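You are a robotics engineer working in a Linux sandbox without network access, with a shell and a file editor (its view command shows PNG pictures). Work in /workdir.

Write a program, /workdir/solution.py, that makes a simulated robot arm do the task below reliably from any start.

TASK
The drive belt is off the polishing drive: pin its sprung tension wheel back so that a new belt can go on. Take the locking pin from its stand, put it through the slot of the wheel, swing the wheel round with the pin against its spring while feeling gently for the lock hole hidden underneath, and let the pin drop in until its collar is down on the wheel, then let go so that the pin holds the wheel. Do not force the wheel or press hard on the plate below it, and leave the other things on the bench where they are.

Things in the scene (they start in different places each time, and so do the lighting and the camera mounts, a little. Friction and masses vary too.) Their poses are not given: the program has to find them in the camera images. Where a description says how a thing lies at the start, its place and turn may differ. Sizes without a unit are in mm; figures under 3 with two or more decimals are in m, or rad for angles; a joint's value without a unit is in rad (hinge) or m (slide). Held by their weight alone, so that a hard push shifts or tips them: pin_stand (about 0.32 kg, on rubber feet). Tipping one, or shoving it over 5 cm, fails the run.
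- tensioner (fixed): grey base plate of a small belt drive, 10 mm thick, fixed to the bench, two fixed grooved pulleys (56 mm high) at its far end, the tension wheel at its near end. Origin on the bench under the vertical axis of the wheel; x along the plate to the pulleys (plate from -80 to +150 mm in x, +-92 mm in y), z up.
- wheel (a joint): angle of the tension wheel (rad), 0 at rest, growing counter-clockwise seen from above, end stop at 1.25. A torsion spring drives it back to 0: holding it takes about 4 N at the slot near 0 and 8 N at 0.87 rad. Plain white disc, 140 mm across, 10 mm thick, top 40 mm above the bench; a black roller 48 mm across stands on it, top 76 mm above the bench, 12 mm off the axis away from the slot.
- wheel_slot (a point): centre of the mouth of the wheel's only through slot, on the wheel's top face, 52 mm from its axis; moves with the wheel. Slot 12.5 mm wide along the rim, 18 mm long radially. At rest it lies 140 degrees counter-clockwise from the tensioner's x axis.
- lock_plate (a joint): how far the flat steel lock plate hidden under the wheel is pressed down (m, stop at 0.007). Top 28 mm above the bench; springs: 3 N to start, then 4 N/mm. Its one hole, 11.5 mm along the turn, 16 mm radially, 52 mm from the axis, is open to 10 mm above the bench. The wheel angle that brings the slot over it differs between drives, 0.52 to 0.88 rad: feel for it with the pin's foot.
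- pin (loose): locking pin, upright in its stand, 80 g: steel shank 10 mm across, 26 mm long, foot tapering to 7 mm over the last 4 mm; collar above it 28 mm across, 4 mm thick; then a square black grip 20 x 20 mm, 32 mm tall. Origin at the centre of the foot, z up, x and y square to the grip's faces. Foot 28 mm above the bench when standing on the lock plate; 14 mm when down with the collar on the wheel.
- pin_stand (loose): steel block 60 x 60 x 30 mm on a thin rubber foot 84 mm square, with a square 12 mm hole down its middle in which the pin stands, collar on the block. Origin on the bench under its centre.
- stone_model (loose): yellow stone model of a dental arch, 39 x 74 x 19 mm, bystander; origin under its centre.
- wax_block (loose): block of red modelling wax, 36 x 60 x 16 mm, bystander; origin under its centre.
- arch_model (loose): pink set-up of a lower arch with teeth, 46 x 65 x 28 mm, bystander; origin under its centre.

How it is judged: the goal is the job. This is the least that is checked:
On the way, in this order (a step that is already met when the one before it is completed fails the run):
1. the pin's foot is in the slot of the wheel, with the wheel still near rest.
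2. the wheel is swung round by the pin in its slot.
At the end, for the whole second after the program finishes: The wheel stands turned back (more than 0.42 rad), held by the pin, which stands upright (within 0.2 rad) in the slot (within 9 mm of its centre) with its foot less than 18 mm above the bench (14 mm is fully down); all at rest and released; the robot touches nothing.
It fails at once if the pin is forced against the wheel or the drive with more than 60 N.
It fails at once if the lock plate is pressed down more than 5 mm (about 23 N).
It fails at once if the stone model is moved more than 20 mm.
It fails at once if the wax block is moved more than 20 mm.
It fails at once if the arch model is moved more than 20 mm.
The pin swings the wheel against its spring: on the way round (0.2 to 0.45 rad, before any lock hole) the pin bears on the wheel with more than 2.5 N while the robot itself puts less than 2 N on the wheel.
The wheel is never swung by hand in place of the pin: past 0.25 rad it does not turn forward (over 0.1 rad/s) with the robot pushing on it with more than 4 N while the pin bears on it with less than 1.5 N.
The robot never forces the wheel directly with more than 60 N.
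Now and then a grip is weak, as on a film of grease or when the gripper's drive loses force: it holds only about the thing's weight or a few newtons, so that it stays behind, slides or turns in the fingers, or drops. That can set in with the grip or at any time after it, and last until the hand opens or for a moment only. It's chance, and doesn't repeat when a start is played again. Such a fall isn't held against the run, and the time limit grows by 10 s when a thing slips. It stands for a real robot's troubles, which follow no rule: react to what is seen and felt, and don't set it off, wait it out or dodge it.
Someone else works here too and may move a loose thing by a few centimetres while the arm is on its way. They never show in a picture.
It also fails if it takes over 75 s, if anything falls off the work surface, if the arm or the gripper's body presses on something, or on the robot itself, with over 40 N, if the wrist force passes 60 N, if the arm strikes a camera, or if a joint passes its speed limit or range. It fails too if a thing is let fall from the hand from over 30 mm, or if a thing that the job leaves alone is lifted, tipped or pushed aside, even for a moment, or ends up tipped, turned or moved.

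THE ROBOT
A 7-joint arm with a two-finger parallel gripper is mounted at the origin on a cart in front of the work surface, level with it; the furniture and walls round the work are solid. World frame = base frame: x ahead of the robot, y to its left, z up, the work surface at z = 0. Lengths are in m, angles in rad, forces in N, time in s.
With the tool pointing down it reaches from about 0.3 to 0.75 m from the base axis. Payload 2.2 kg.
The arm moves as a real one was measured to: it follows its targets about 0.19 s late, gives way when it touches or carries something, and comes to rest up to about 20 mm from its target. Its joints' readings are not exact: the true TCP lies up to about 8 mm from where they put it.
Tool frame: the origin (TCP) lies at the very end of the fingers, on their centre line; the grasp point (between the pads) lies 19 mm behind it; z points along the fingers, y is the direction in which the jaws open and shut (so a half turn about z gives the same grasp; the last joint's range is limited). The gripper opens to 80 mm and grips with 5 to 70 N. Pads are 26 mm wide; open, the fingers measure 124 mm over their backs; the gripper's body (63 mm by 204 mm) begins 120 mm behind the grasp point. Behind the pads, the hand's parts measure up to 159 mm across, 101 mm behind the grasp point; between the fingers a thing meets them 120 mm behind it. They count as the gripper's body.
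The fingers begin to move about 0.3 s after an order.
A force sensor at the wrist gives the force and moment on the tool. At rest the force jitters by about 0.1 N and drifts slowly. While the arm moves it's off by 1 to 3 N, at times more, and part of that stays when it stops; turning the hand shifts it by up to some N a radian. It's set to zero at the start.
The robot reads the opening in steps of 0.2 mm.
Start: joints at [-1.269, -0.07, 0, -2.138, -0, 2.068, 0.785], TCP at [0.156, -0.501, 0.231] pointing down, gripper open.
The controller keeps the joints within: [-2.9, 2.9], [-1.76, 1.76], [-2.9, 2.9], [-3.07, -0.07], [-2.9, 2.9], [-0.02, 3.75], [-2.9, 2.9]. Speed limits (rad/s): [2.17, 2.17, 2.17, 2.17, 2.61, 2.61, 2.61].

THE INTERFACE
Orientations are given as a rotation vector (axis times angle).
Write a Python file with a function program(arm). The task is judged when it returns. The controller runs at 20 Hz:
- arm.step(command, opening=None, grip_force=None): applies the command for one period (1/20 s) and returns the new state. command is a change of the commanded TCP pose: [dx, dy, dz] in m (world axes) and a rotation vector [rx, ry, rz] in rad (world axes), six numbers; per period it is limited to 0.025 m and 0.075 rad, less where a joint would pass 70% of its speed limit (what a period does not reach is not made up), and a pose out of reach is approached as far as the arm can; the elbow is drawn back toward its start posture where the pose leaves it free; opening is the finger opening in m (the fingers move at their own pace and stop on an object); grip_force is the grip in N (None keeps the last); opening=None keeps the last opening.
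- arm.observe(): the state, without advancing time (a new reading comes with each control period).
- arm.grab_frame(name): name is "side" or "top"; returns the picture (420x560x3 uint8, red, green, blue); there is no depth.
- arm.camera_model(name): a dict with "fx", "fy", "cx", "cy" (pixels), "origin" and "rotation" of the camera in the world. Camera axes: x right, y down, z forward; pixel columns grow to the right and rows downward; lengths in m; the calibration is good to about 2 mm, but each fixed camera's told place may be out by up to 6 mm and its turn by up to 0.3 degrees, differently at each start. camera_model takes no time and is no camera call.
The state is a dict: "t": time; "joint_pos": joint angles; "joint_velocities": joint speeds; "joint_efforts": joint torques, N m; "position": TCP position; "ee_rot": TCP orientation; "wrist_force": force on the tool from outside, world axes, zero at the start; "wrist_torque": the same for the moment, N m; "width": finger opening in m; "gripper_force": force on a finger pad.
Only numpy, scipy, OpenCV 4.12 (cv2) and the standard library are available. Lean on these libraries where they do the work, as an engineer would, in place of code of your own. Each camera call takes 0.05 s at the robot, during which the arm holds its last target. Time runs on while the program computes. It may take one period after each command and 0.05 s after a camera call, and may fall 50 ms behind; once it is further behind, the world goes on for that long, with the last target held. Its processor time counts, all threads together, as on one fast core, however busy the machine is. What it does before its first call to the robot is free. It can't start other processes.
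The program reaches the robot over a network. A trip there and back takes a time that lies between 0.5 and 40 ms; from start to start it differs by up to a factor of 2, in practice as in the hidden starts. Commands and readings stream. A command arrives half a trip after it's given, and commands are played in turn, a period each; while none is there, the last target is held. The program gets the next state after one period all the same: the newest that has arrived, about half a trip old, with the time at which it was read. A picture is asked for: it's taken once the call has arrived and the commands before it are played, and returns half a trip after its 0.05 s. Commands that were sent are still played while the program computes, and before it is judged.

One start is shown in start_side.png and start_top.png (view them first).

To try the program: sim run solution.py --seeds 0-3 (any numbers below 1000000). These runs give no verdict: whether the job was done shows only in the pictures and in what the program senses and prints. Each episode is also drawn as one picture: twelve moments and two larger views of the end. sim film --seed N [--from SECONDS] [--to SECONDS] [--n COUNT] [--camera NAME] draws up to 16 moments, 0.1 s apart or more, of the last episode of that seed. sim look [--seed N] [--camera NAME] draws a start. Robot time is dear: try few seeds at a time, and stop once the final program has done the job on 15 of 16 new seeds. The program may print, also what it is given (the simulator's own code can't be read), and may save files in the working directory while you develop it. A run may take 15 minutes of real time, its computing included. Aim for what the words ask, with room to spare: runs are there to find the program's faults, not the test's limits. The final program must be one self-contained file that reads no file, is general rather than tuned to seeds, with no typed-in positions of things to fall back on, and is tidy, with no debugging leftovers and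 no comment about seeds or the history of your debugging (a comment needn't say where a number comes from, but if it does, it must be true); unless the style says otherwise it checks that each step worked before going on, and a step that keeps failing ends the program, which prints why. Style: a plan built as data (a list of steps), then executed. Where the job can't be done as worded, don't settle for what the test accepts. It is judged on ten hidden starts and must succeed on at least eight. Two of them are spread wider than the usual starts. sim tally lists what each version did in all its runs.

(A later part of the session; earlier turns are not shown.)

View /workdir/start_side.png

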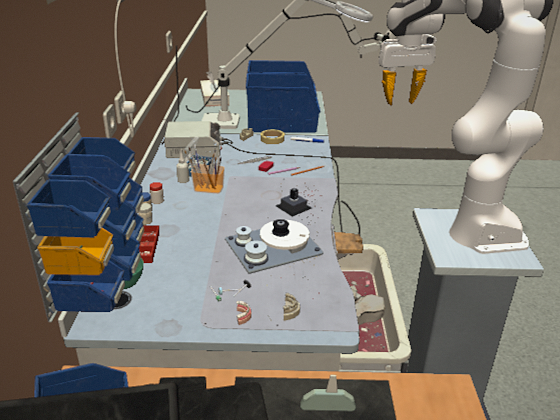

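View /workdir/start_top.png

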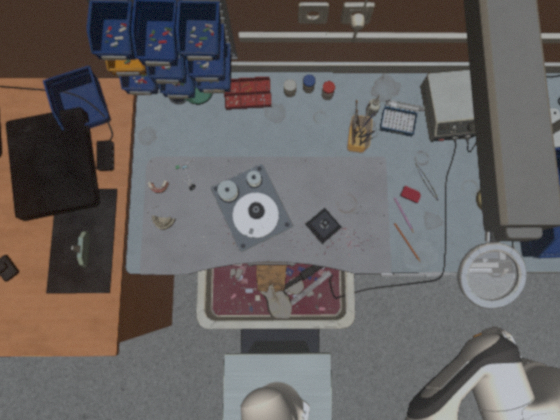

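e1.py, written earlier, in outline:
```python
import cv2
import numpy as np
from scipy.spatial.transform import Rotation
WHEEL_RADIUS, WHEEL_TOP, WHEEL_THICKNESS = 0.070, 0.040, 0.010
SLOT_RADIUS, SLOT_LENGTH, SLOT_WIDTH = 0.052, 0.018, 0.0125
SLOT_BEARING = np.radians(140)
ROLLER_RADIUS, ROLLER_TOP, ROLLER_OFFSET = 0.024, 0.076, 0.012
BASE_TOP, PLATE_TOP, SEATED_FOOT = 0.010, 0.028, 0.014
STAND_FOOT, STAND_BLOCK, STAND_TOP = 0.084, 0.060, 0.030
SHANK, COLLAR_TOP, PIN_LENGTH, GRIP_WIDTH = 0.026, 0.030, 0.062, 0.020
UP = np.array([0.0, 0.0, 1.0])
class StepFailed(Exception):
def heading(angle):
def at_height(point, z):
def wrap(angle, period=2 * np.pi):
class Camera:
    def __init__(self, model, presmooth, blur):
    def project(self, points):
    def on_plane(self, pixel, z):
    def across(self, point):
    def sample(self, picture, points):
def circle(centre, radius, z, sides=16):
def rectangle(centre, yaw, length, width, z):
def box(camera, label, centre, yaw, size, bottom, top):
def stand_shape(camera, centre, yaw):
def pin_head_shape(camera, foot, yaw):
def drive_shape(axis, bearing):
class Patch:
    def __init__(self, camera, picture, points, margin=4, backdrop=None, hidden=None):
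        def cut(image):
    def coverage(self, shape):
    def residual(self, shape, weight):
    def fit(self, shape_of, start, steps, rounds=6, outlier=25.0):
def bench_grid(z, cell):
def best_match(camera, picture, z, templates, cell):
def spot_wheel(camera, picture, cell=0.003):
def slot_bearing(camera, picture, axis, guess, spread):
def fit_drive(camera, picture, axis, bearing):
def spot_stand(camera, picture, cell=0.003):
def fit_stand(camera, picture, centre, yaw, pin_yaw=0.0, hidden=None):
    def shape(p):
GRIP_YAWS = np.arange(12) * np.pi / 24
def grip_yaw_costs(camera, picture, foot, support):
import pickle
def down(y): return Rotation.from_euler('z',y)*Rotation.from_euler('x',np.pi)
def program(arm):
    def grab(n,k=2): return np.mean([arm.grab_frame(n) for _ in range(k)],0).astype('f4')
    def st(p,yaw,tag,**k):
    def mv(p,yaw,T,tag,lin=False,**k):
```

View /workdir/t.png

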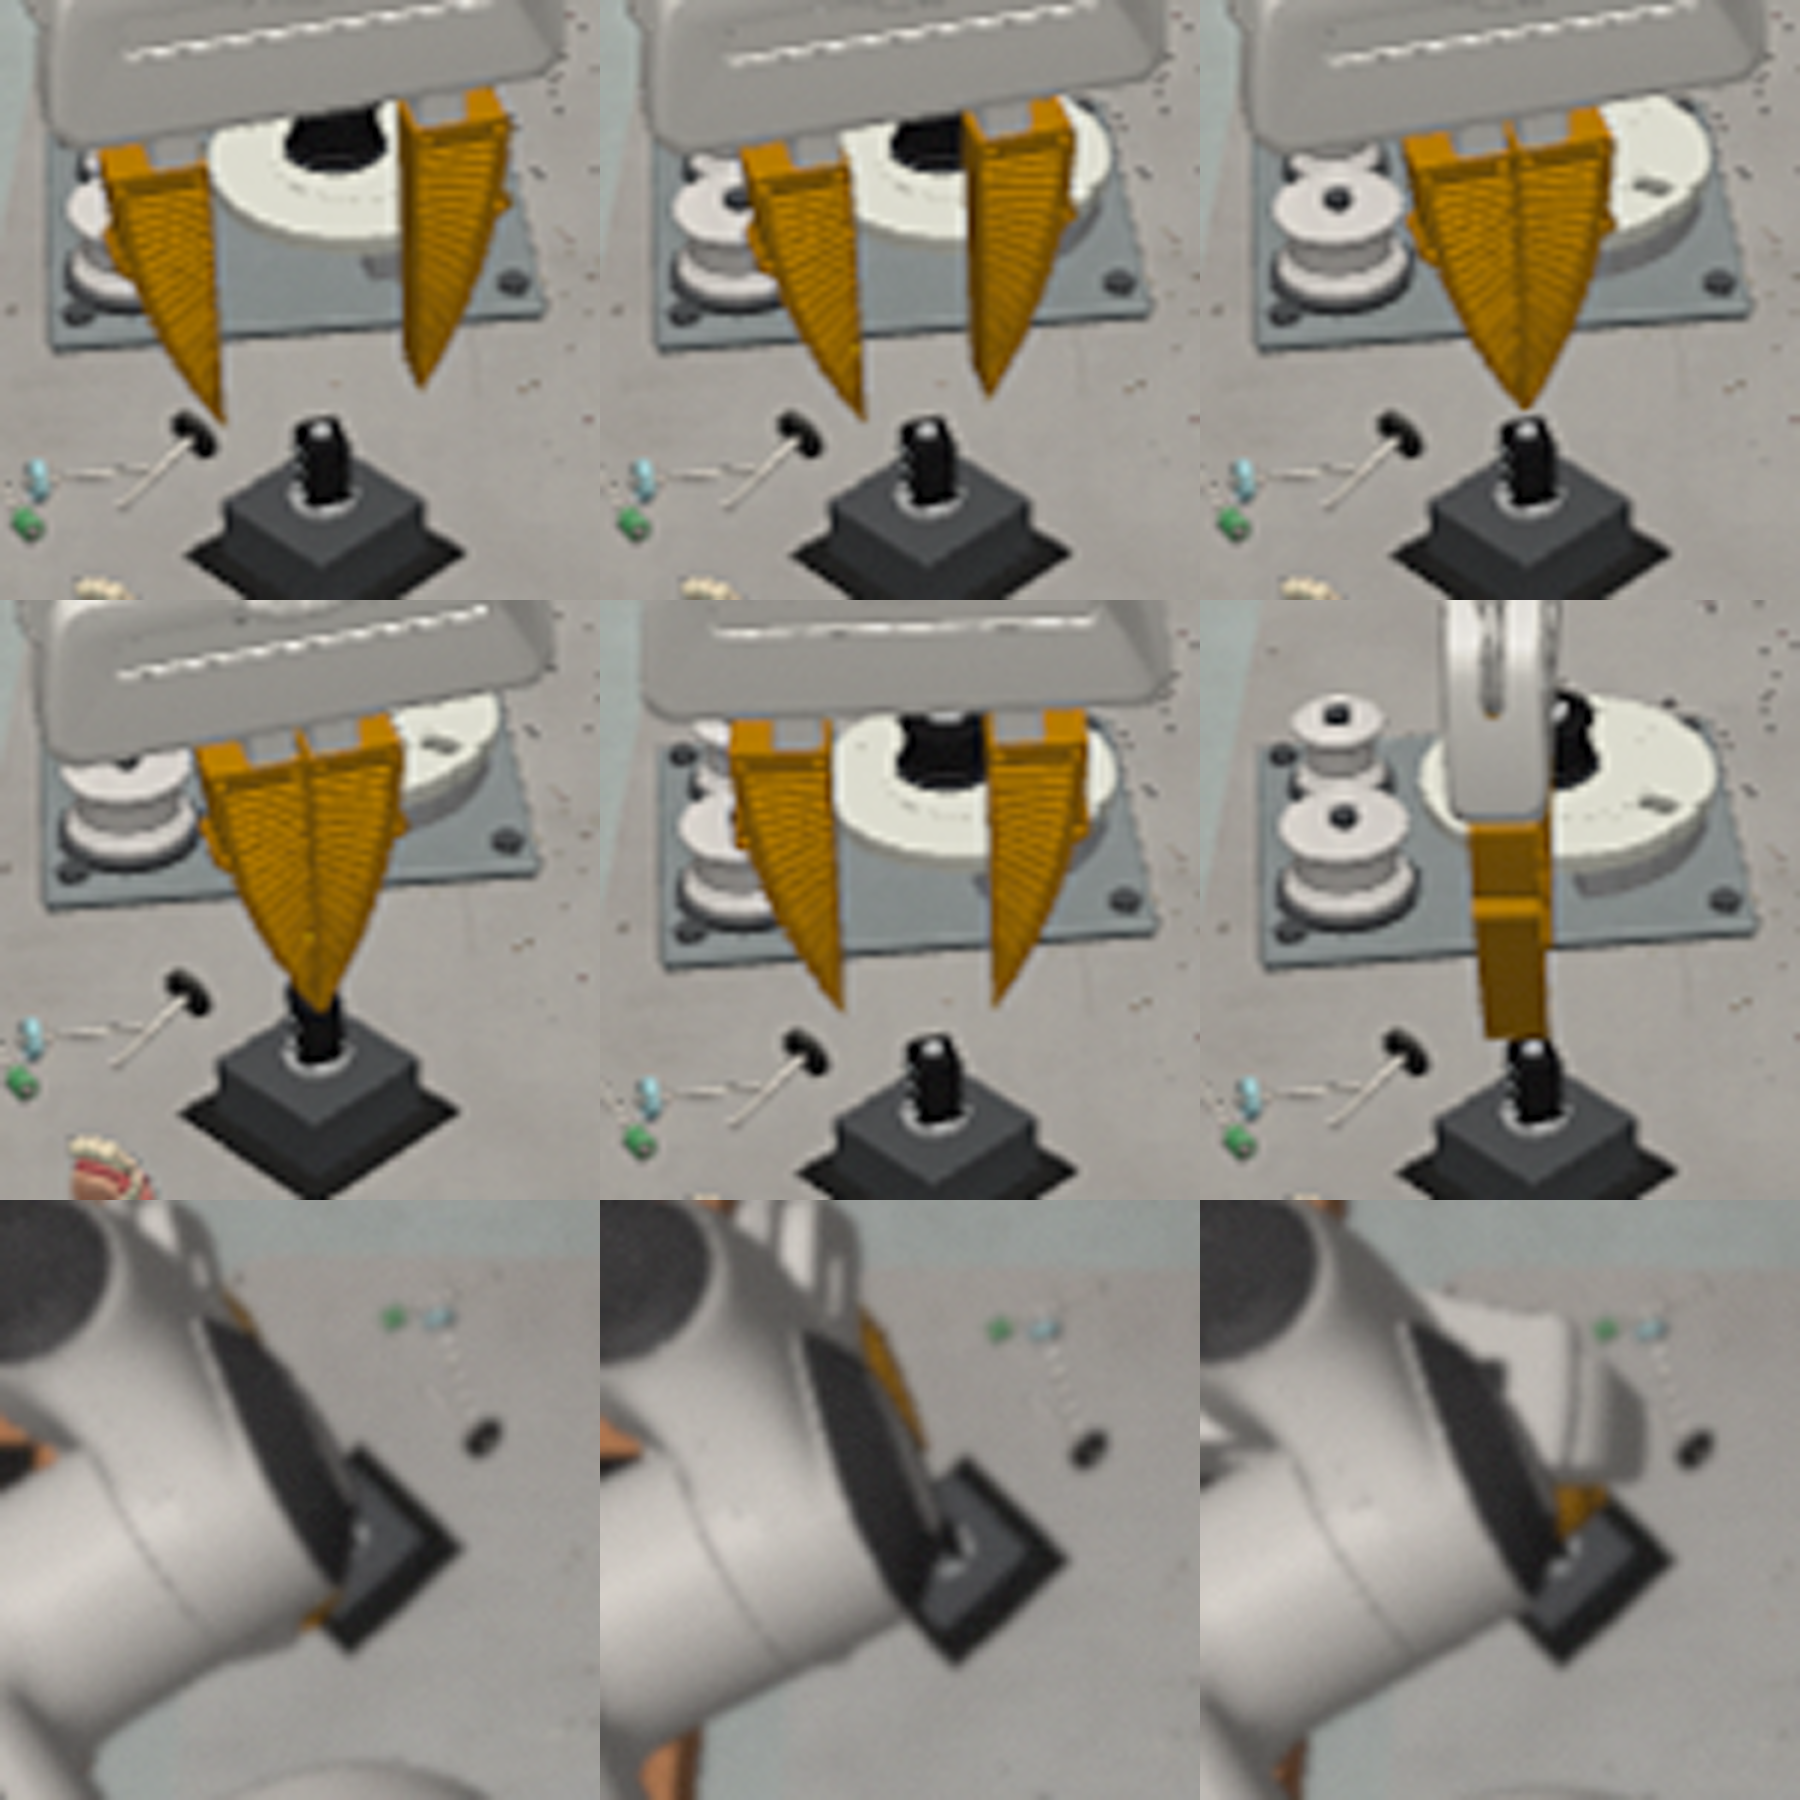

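```bash
cd /workdir; cat > a2.py <<'E'
from e1 import *
np.set_printoptions(precision=2,suppress=True,linewidth=190)
L,P,sm,tm=pickle.load(open('d/e1.pkl','rb'))
h=np.pi/2
DH=[(0,.333,0),(0,0,-h),(0,.316,h),(.0825,0,h),(-.0825,.384,-h),(0,0,h),(.088,0,h)]
def fk(q,tool=.107+.21):
    T=np.eye(4);Z=[];O=[]
    for (a,d,al),t in zip(DH,q):
        c,s,ca,sa=np.cos(t),np.sin(t),np.cos(al),np.sin(al)
        T=T@np.array([[c,-s,0,a],[s*ca,c*ca,-sa,-d*sa],[s*sa,c*sa,ca,d*ca],[0,0,0,1]]);Z.append(T[:3,2]);O.append(T[:3,3])
    p=T[:3,3]+tool*T[:3,2]
    return p,Rotation.from_matrix(T[:3,:3])*Rotation.from_euler('z',-np.pi/4),np.vstack([np.cross(Z,p-np.array(O)).T,np.array(Z).T])
if __name__=='__main__':
  s=L[0][3];p,r,_=fk(s['joint_pos'],0);tool=r.inv().apply(s['position']-p);print(tool*1e3,(r.inv()*Rotation.from_rotvec(s['ee_rot'])).as_rotvec())
  tool=tool[2];q0=s['joint_pos'].copy();qd=q0.copy()
  for i,(tag,p,y,s) in enumerate(L):
    for _ in range(3):
        pp,r,J=fk(qd,tool);Ji=np.linalg.pinv(J);qd+=Ji@np.r_[p-pp,(down(y)*r.inv()).as_rotvec()]+(np.eye(7)-Ji@J)@(q0-qd)*.03
    q=s['joint_pos'];J=fk(q,tool)[2];Jf=fk(q,.107)[2]
    K=Jf.T@np.diag([400]*3+[15]*3)@Jf+np.diag([40,30,50,25,35,25,10])
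    if i%6==0 and 0<i<len(L)-1: print('%5s'%tag,K@(qd-q),((L[i+1][3]['joint_pos']-L[i-1][3]['joint_pos'])*1e4).round().astype(int),s['joint_efforts'],'%.3f %.3f'%(q[2],qd[2]))
E
python3 a2.py
```

```text
[ -0.   -0.  312.3] [0. 0. 0.]
    a [ 4.93 -5.34  5.35 -5.34  0.64 -0.6   0.45] [  30  -96   37 -168    0    0    4] [  1.87 -32.17   1.98  21.99   0.88   2.75   0.32] 0.002 0.023
    a [  7.72 -10.18   8.61  -8.02   1.97  -1.03   0.9 ] [ 149 -548  158 -574   30    0  262] [  1.15 -28.41   0.94  22.31   1.49   2.86   0.48] 0.033 0.072
    a [ 5.81 -8.12  7.   -7.05  2.52 -1.43  0.83] [ 203 -647  162 -597  116    0  271] [  0.28 -19.61  -0.85  22.42   1.42   2.46   0.45] 0.084 0.127
    b [ 0.53 -2.99  2.49 -2.68  1.86 -0.79  0.5 ] [ 149 -371   39 -309   42    0  146] [ -0.28 -13.04  -2.22  23.07   1.44   2.04   0.38] 0.118 0.150
    b [ 5.16 -1.98  9.23 -1.61  3.6  -0.79  0.95] [157 -51  85 -64  99   0 216] [  1.96 -12.68   0.12  22.57   1.55   2.04   0.49] 0.123 0.212
    b [ 8.57 -2.54 14.5  -0.34  5.15 -0.65  1.33] [389 -63 358 -56 226   0 597] [  1.17 -12.3   -1.85  22.55   1.53   2.15   0.47] 0.196 0.334
    b [ 5.92 -0.72 14.57  2.63  5.32  0.55  1.25] [425   0 369   0 194   5 677] [  0.19 -10.26  -4.32  23.51   1.42   3.19   0.4 ] 0.310 0.470
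    b [-0.14  1.37 11.53  4.36  4.66  1.12  0.68] [317 159 210 121  28  97 534] [-0.39 -8.38 -6.02 23.88  1.42  3.38  0.4 ] 0.402 0.563
    c [-5.44 -0.15  8.16  2.28  4.1   0.55 -0.12] [122 158  -5  80   0  43 151] [ -0.04 -11.05  -6.83  23.58   0.45   3.31   0.42] 0.425 0.579
    c [-2.77 -0.43 14.9   3.37  4.78  0.86  0.11] [249 108  -1  32 -10  81 277] [  1.5  -11.61  -4.79  24.     0.03   3.37   0.51] 0.417 0.641
    c [-3.1   0.99 22.53  5.39  5.04  1.49  0.4 ] [312 254 177 125 -41 158 520] [  0.93 -12.41  -3.59  23.74   0.03   3.32   0.47] 0.434 0.760
    c [-6.41  4.17 28.49  6.69  2.76  2.06  0.93] [ 288  467  258  296 -211  180  703] [  0.55 -14.57  -3.74  23.51  -0.02   3.43   0.46] 0.506 0.930
    c [-6.09 13.9  30.03  3.13 -5.83  0.64  2.3 ] [ 341  678  151  500 -480   95  831] [  0.49 -18.77  -2.12  23.37  -0.02   3.42   0.43] 0.573 1.006
    c [ 5.19 12.31 16.29  6.93 -6.42  0.69  1.97] [ 469  772  -33  669 -502    0  723] [  0.66 -25.68   0.2   23.07   0.05   2.96   0.45] 0.586 0.752
    c [ 8.29  7.86  6.86  8.58 -3.12 -0.11  1.2 ] [ 580  673 -262  725 -257  -98  384] [  0.38 -33.95   4.04  23.06   0.02   1.72   0.44] 0.532 0.555
    c [ 6.26  4.26  1.54  7.12 -0.82 -0.27  0.72] [ 459  477 -246  649  -51 -184  143] [  0.01 -41.08   5.85  23.17  -0.03   1.84   0.44] 0.454 0.426
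 hold [ 1.62  0.57 -1.79  3.48  0.45 -0.33  0.44] [ 251  218 -185  329    0  -85   15] [ -0.46 -45.58   6.04  23.38   0.59   1.87   0.48] 0.388 0.352
 hold [ 0.48 -0.99 -1.28  1.95  1.27 -0.33  0.26] [ 110    1 -137   37   61   -4    0] [  0.62 -46.27   5.97  23.71   1.48   1.85   0.1 ] 0.342 0.318
 hold [-0.02 -1.27  0.12  1.69  0.78 -0.3  -0.01] [ 110    0 -126   17   77    0    0] [  0.57 -47.23   5.22  23.79   1.45   1.91  -0.15] 0.302 0.301
 hold [-1.03 -1.64  1.5   1.71  0.12 -0.26 -0.2 ] [  96    0 -112   14   70    0  -12] [  0.49 -48.01   4.57  23.97   1.41   1.96  -0.47] 0.267 0.293
 hold [-1.91 -1.81  2.94  1.63 -0.53 -0.25 -0.17] [ 82   0 -99  11  66   0 -37] [  0.51 -48.65   4.05  23.96   1.4    2.05  -0.43] 0.235 0.289
    g [-3.22 -1.8   4.79  1.42 -1.35 -0.29 -0.04] [ 144    0 -166   18  100    0  -54] [  0.41 -49.25   3.3   24.12   1.37   2.16  -0.44] 0.195 0.287
    g [-3.42 -1.77  5.48  1.33 -1.66 -0.3   0.01] [ 59   0 -74   5  49   0 -30] [  0.68 -49.47   3.19  24.04   1.41   2.13  -0.44] 0.183 0.286
    g [-4.17 -1.67  6.48  1.19 -2.13 -0.34  0.09] [ 57   0 -67   5  43   0 -24] [  0.51 -49.8    2.79  24.12   1.4    2.16  -0.47] 0.161 0.286
    g [-4.78 -1.52  7.4   1.01 -2.54 -0.39  0.15] [ 48   0 -58   4  38   0 -22] [  0.51 -49.99   2.45  24.11   1.4    2.2   -0.49] 0.142 0.286
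    g [-5.3  -1.34  8.21  0.83 -2.9  -0.44  0.21] [ 42   0 -51   3  33   0 -19] [  0.53 -50.21   2.1   24.17   1.37   2.24  -0.47] 0.126 0.286
    g [-6.01 -1.01  9.19  0.57 -3.33 -0.51  0.28] [ 73  -5 -85   1  51   0 -27] [  0.44 -50.26   1.72  24.17   1.48   2.22  -0.46] 0.105 0.286
    g [-6.12 -0.89  9.57  0.49 -3.5  -0.53  0.31] [ 30  -1 -38   0  24   0 -15] [  0.62 -50.29   1.71  24.23   1.49   2.25  -0.47] 0.099 0.286
    g [-6.51 -0.68 10.09  0.35 -3.74 -0.58  0.35] [ 29  -1 -34   0  22   0 -12] [  0.53 -50.34   1.43  24.18   1.49   2.18  -0.45] 0.088 0.286
    g [-6.81 -0.47 10.57  0.21 -3.95 -0.62  0.38] [ 24  -1 -30   0  19   0 -11] [  0.51 -50.31   1.28  24.19   1.42   2.27  -0.49] 0.078 0.286
    g [-7.07 -0.29 10.99  0.09 -4.13 -0.66  0.41] [ 21  -1 -26   0  17   0  -9] [  0.52 -50.37   1.16  24.25   1.4    2.35  -0.45] 0.070 0.286
   r0 [-7.46 -0.02 11.45  0.03 -4.36 -0.71  0.44] [ 37  -1 -43   0  25   0 -14] [  0.52 -50.38   0.98  24.21   1.44   2.27  -0.49] 0.060 0.285
   r0 [-7.43  0.51 11.52  0.32 -4.47 -0.83  0.41] [ 10   0 -22  14  13   0 -15] [  0.56 -49.77   0.85  24.3    1.41   2.14  -0.45] 0.056 0.283
   r0 [-7.21  1.42 11.83  0.24 -4.58 -1.05  0.4 ] [  9   0 -19  15  12   0 -14] [  0.6  -48.97   0.76  24.3    1.36   1.87  -0.48] 0.050 0.279
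   r0 [-7.01  2.27 12.03  0.22 -4.66 -1.22  0.39] [  7   0 -17  18  10 -14 -13] [  0.54 -48.28   0.66  24.31   1.43   1.83  -0.41] 0.045 0.275
   r0 [-6.76  2.6  12.45 -0.69 -4.67 -1.21  0.45] [ 11   0 -10   0   8   0  -2] [  0.69 -48.08   0.75  24.15   1.44   1.8   -0.48] 0.040 0.274
   r0 [-7.34  2.47 12.42 -1.36 -4.72 -1.2   0.52] [ 17   0 -10   0   7   0   0] [  0.48 -48.34   0.53  23.47   1.45   1.88  -0.35] 0.037 0.276
   r0 [-7.88  2.37 12.5  -2.04 -4.78 -1.2   0.59] [13  0 -8  0  6  0  0] [  0.57 -48.61   0.43  22.9    1.48   1.84  -0.4 ] 0.035 0.280
   r0 [-8.41  2.27 12.6  -2.71 -4.86 -1.2   0.67] [13  0 -7 -3  6  0  0] [  0.58 -48.87   0.48  22.33   1.42   1.96  -0.32] 0.032 0.284
   r0 [-8.9   1.73 12.75 -2.92 -4.93 -1.08  0.75] [ 12   0  -6 -14   5   0   0] [  0.59 -49.68   0.41  22.41   1.47   2.15  -0.33] 0.030 0.288
   r0 [-9.36  1.05 12.91 -2.99 -5.   -0.92  0.82] [ 11   0  -5 -13   4   0   0] [  0.54 -50.4    0.42  22.34   1.43   2.33  -0.34] 0.029 0.293
   r0 [-9.81  0.74 13.03 -2.9  -5.09 -0.77  0.88] [ 10 -22  -5 -33   4   0   0] [  0.5  -50.56   0.39  22.38   1.45   2.49  -0.29] 0.027 0.297
   r0 [-9.98  1.3  13.01 -2.28 -5.24 -0.79  0.81] [ 0  0 -9  0  3  0  0] [  0.46 -50.11   0.25  22.63   1.47   2.45  -0.28] 0.025 0.297
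   r0 [-9.57  1.54 13.31 -1.7  -5.29 -0.82  0.72] [ 0  0 -8  0  3  0  0] [  0.48 -49.95   0.22  23.24   1.41   2.42  -0.39] 0.023 0.294
   r0 [-9.22  1.72 13.43 -1.09 -5.32 -0.84  0.62] [ 0  0 -7  0  2  0  0] [  0.33 -49.73   0.25  23.82   1.45   2.35  -0.52] 0.020 0.290
   r1 [-8.05  1.83 14.17 -0.7  -5.3  -0.84  0.6 ] [3 0 0 1 3 0 0] [  0.69 -49.57   0.44  24.26   1.48   2.36  -0.4 ] 0.019 0.287
   r1 [-7.7   2.12 14.23 -0.55 -5.3  -0.9   0.66] [14  0  0  8  3  0  0] [  0.54 -49.07   0.35  24.26   1.46   2.22  -0.35] 0.019 0.285
   r1 [-7.56  2.55 14.14 -0.53 -5.3  -1.01  0.73] [11  0  0  8  2  0  0] [  0.51 -48.68   0.32  24.31   1.37   2.16  -0.27] 0.019 0.283
   r1 [-8.38  2.82 13.4  -0.83 -5.29 -1.1   0.77] [7 0 0 4 1 0 0] [  0.24 -48.34   0.01  24.25   1.42   2.1   -0.21] 0.019 0.281
   r1 [-9.07  2.75 13.1  -1.22 -5.28 -1.09  0.72] [  0   0 -14   0   2   0   0] [  0.24 -48.52   0.16  23.97   1.45   2.08  -0.28] 0.017 0.281
   r1 [-9.54  2.73 13.13 -1.63 -5.29 -1.1   0.65] [  0   0 -11   0   1   0   0] [  0.08 -48.7    0.1   23.63   1.47   2.14  -0.4 ] 0.013 0.282
   r1 [-10.08   2.72  13.12  -2.04  -5.31  -1.11   0.59] [  0   0 -11   0   2   0  -5] [ -0.23 -48.82   0.05  23.27   1.46   2.11  -0.43] 0.010 0.283
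   r1 [-10.64   2.72  13.13  -2.46  -5.33  -1.12   0.6 ] [  0   0 -12   0   3   0 -12] [ -0.5  -48.98  -0.01  22.97   1.43   2.18  -0.48] 0.006 0.285
   r1 [-11.21   2.73  13.13  -2.88  -5.35  -1.14   0.63] [  0   0 -12   0   3   0 -12] [ -0.82 -49.1   -0.09  22.62   1.43   2.11  -0.46] 0.003 0.287
   r1 [-11.77   2.73  13.13  -3.28  -5.36  -1.15   0.65] [ -5   0  -7  -2   2   0 -12] [ -1.04 -49.33  -0.14  22.31   1.43   2.19  -0.46] -0.000 0.289
   r1 [-10.47   2.72  14.2   -2.95  -5.38  -1.12   0.69] [0 0 0 0 1 0 0] [ -0.58 -49.35   0.2   22.51   1.39   2.25  -0.41] -0.001 0.290
   r1 [-9.38  2.85 14.96 -2.63 -5.4  -1.14  0.71] [0 0 0 0 2 0 0] [  0.27 -49.2    0.82  22.8    1.44   2.25  -0.4 ] -0.001 0.290
   r1 [-8.51  2.95 15.48 -2.28 -5.41 -1.14  0.74] [10  0  0  0  2  0  0] [  0.66 -49.1    1.24  23.19   1.46   2.16  -0.33] -0.001 0.289
   r2 [-8.85  2.51 15.17 -1.79 -5.38 -1.16  0.79] [10  0  0  0  1  0  0] [  0.37 -49.23   1.01  23.5    1.45   2.18  -0.23] -0.001 0.288
   r2 [-9.02  1.57 15.13 -1.19 -5.33 -1.2   0.8 ] [0 0 0 0 0 0 0] [  0.4  -50.19   1.01  24.08   1.45   2.1   -0.25] -0.001 0.289
   r2 [-9.03  0.92 15.29 -0.81 -5.31 -1.3   0.79] [ 0 -8  0  5  0  0  0] [  0.4  -50.6    0.97  24.42   1.47   1.98  -0.27] -0.001 0.291
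   r2 [-9.07  1.36 15.43 -1.1  -5.32 -1.52  0.79] [  0 -14   0   3   0  -6   0] [  0.42 -50.4    0.97  24.32   1.41   1.82  -0.32] -0.001 0.293
   r2 [-9.14  2.72 15.33 -1.96 -5.4  -1.52  0.8 ] [0 0 0 0 0 0 0] [  0.49 -49.57   0.98  23.91   1.41   1.86  -0.26] -0.001 0.293
   r2 [-9.16  3.63 15.17 -2.54 -5.44 -1.48  0.81] [0 0 0 0 0 0 0] [  0.46 -48.66   0.95  23.17   1.42   1.88  -0.25] -0.001 0.291
   r2 [-9.16  4.53 14.97 -3.11 -5.46 -1.43  0.81] [0 0 0 0 0 0 0] [  0.44 -47.65   0.94  22.68   1.47   1.89  -0.24] -0.001 0.289
   r2 [-9.14  4.89 14.77 -3.35 -5.47 -1.29  0.82] [ 0 14  0  0  0  0  0] [  0.44 -47.67   1.01  22.48   1.44   2.09  -0.27] -0.001 0.286
   r2 [-9.11  4.7  14.57 -3.26 -5.47 -1.06  0.82] [ 0 14  0  0  0  0  0] [  0.47 -47.82   0.99  22.55   1.45   2.3   -0.26] -0.001 0.283
   r2 [-9.08  4.65 14.36 -3.25 -5.46 -0.85  0.82] [ 0 13  0  0  0  0  0] [  0.42 -47.84   0.96  22.46   1.47   2.56  -0.25] -0.001 0.280
   r2 [-9.01  3.67 14.27 -2.65 -5.41 -0.68  0.82] [0 9 0 0 0 0 0] [  0.44 -48.22   0.95  22.61   1.45   2.65  -0.28] -0.001 0.278
   r2 [-8.97  2.63 14.38 -2.01 -5.35 -0.7   0.81] [0 0 0 0 0 0 0] [  0.43 -49.     0.93  23.1    1.41   2.59  -0.28] -0.001 0.279
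   r2 [-8.96  1.71 14.55 -1.44 -5.32 -0.74  0.8 ] [0 0 0 0 0 0 0] [  0.43 -49.99   0.93  23.72   1.46   2.55  -0.22] -0.001 0.281
 hold [-8.98  1.03 14.73 -1.   -5.32 -0.79  0.8 ] [ 0 -4  0  0  0  0  0] [  0.49 -50.77   0.93  24.26   1.44   2.5   -0.18] -0.001 0.283
 hold [-9.02  1.51 14.79 -1.3  -5.35 -0.88  0.8 ] [ 0 -2  0  0  0  0  0] [  0.44 -50.4    0.97  24.04   1.4    2.42  -0.27] -0.001 0.284
touch [-9.05  1.74 14.79 -1.44 -5.38 -0.88  0.81] [0 0 0 0 0 0 0] [  0.48 -50.43   0.91  24.07   1.43   2.4   -0.27] -0.001 0.285
touch [-9.08  2.86 14.63 -2.14 -5.43 -0.83  0.81] [0 0 0 0 0 0 0] [  0.46 -49.44   0.95  23.41   1.45   2.45  -0.28] -0.001 0.283
touch [-9.07  3.95 14.41 -2.82 -5.46 -0.78  0.82] [0 0 0 0 0 0 0] [  0.46 -48.37   0.91  22.76   1.46   2.5   -0.28] -0.001 0.280
touch [-9.05  4.81 14.16 -3.35 -5.48 -0.68  0.82] [ 0 11  0  0  0  0  0] [  0.44 -47.68   0.9   22.34   1.45   2.62  -0.21] -0.001 0.277
touch [-9.    4.66 13.92 -3.27 -5.47 -0.41  0.83] [ 0 18  0  0  0  0  0] [  0.44 -48.04   0.96  22.41   1.41   2.87  -0.24] -0.001 0.273
touch [-8.95  4.53 13.68 -3.2  -5.46 -0.15  0.83] [ 0 15  0  0  0  0  0] [  0.49 -48.08   0.95  22.34   1.45   3.15  -0.23] -0.001 0.269
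touch [-8.89  4.47 13.43 -3.16 -5.44  0.1   0.83] [ 0 16  0  0  0  0  0] [  0.48 -48.14   0.91  22.28   1.42   3.36  -0.26] -0.001 0.265
touch [-8.82  4.4  13.18 -3.14 -5.43  0.27  0.83] [ 0 19  0  0  0 18  0] [  0.47 -48.12   0.9   22.1    1.4    3.49  -0.29] -0.001 0.261
touch [-8.73  4.28 12.96 -3.12 -5.4   0.29  0.83] [ 0 17  0 -5  0 22  0] [  0.45 -48.35   0.97  22.04   1.41   3.39  -0.25] -0.001 0.257
touch [-8.61  4.19 12.74 -3.06 -5.37  0.31  0.83] [ 0 16  0 -5  0 22  0] [  0.44 -48.32   0.94  22.01   1.44   3.44  -0.29] -0.001 0.253
touch [-8.51  4.54 12.51 -3.27 -5.35  0.32  0.83] [0 0 0 0 0 1 0] [  0.42 -47.57   0.98  21.55   1.44   3.4   -0.22] -0.001 0.249
touch [-8.43  5.57 12.25 -3.84 -5.33  0.36  0.82] [ 0  0  0 -3  0  5  0] [  0.45 -46.43   1.    20.93   1.44   3.44  -0.22] -0.001 0.245
touch [-8.35  6.59 11.99 -4.4  -5.32  0.39  0.82] [ 0  0  0 -3  0  5  0] [  0.46 -45.3    0.94  20.31   1.43   3.45  -0.27] -0.001 0.241
touch [-8.25  7.61 11.73 -4.95 -5.3   0.41  0.81] [ 0  0  0 -2  0  5  0] [  0.38 -44.21   0.93  19.69   1.43   3.47  -0.27] -0.001 0.237
touch [-8.16  8.63 11.48 -5.51 -5.27  0.43  0.81] [ 0  0  0 -2  0  5  0] [  0.42 -43.06   0.88  19.05   1.4    3.4   -0.27] -0.001 0.232
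touch [-8.06  9.66 11.22 -6.06 -5.25  0.45  0.8 ] [ 0  0  0 -2  0  5  0] [  0.49 -41.95   0.95  18.45   1.43   3.43  -0.31] -0.001 0.228
press [-7.97  9.95 11.06 -6.21 -5.19  0.44  0.79] [0 0 0 0 0 0 0] [  0.41 -41.26   0.9   17.96   1.41   3.45  -0.22] -0.001 0.225
press [-7.92  9.91 10.98 -6.18 -5.15  0.46  0.78] [0 0 0 0 0 0 0] [  0.4  -41.25   0.91  18.04   1.37   3.44  -0.27] -0.001 0.223
   up [-7.89  9.09 11.05 -5.73 -5.09  0.43  0.77] [0 0 0 0 0 0 0] [  0.43 -41.72   0.95  18.23   1.45   3.41  -0.26] -0.001 0.224
   up [-7.91  7.92 11.24 -5.08 -5.07  0.39  0.77] [0 0 0 0 0 0 0] [  0.46 -42.94   0.95  18.92   1.39   3.35  -0.27] -0.001 0.226
   up [-7.97  6.85 11.47 -4.48 -5.07  0.32  0.77] [ 0 -1  0  0  0  0  0] [  0.42 -44.04   0.93  19.6    1.4    3.39  -0.27] -0.001 0.230
   up [-8.04  5.79 11.73 -3.88 -5.08  0.25  0.78] [ 0 -1  0  0  0  0  0] [  0.42 -45.2    0.9   20.2    1.45   3.25  -0.25] -0.001 0.234
   up [-8.11  4.75 12.   -3.29 -5.1   0.17  0.78] [ 0 -1  0  0  0  0  0] [  0.44 -46.37   0.95  20.97   1.43   3.27  -0.3 ] -0.001 0.238
   up [-8.18  3.71 12.28 -2.69 -5.11  0.1   0.79] [ 0 -1  0  0  0  0  0] [  0.44 -47.43   0.91  21.56   1.39   3.17  -0.23] -0.001 0.243
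   up [-8.25  2.69 12.57 -2.1  -5.13  0.02  0.79] [ 0 -1  0  0  0  0  0] [  0.44 -48.48   0.91  22.25   1.42   3.13  -0.23] -0.001 0.247
    x [-8.58  1.36 12.29 -1.31 -4.84 -0.03  1.44] [ 0 -2  0  0 14  0  0] [  0.31 -49.53   0.61  22.77   1.46   3.07   0.04] -0.001 0.247
    x [-9.04 -1.72 11.7   0.53 -4.53 -0.16  2.51] [  0 -19  -1   0  19   0 166] [  0.38 -51.6   -0.14  24.17   1.45   2.83   0.43] -0.001 0.244
    x [-8.92 -2.31 12.18  0.91 -4.45 -0.85  2.73] [ 31 -60 -40   0  28   0 236] [  0.66 -50.87  -0.11  24.11   1.43   1.98   0.48] -0.007 0.244
    x [-9.28 -1.15 13.2   0.28 -4.77 -1.31  2.52] [ 53 -49 -64  19  42 -68 202] [  0.66 -50.47  -0.58  24.19   1.44   1.82   0.42] -0.022 0.247
    x [-9.87  1.07 14.97 -1.12 -5.6  -1.43  1.96] [ 62 -22 -75  11  45 -36  88] [  0.54 -50.03  -0.89  24.2    1.45   1.81   0.43] -0.045 0.253
    x [-10.3    2.15  15.82  -1.8   -6.05  -1.51   1.66] [ 1  0 -2  0  2 -2  8] [  0.47 -50.16  -1.16  24.29   1.37   1.85   0.42] -0.055 0.258
    x [-10.3    2.24  16.03  -1.86  -6.12  -1.53   1.65] [0 0 0 0 0 0 0] [  0.54 -50.15  -1.09  24.32   1.38   1.79   0.39] -0.055 0.261
    x [-9.57  2.73 17.69 -2.13 -7.05 -1.65 -0.21] [  3   0   0   0   0   0 -11] [  0.72 -50.2   -0.56  24.25   1.09   1.84  -0.21] -0.055 0.274
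    x [-8.64  4.61 22.2  -3.22 -9.82 -2.11 -4.78] [ -37    0   69    0  -18    0 -929] [ -1.34 -50.25   0.49  24.28   0.02   1.91  -0.5 ] -0.052 0.324
    x [ -8.11   5.28  23.29  -3.53 -10.97  -2.35  -6.73] [ -197     0   230     0  -139     0 -1371] [ -1.31 -50.42   1.12  24.14   0.08   2.04  -0.34] 0.002 0.389
    x [ -6.98   5.61  23.13  -3.66 -10.83  -2.52  -6.46] [ -170     0   202     0  -121     0 -1390] [ -0.84 -49.98   2.52  23.85   0.11   2.16  -0.34] 0.068 0.445
    x [-7.88  5.55 20.61 -3.49 -9.55 -2.57 -3.46] [ -84    0  100    0  -56    0 -935] [ -0.85 -49.5    3.29  23.6    0.06   2.13  -0.33] 0.116 0.472
    x [-9.46  5.03 18.01 -3.03 -8.07 -2.44 -0.02] [   0    0    0    0    0    0 -149] [ -0.42 -49.52   3.27  23.59   0.22   2.1   -0.43] 0.126 0.465
    x [-9.59  4.83 17.56 -2.9  -7.83 -2.39  0.36] [  0   0   0   0   0   0 -16] [  0.14 -49.57   2.43  23.54   0.55   2.17  -0.47] 0.126 0.461
```

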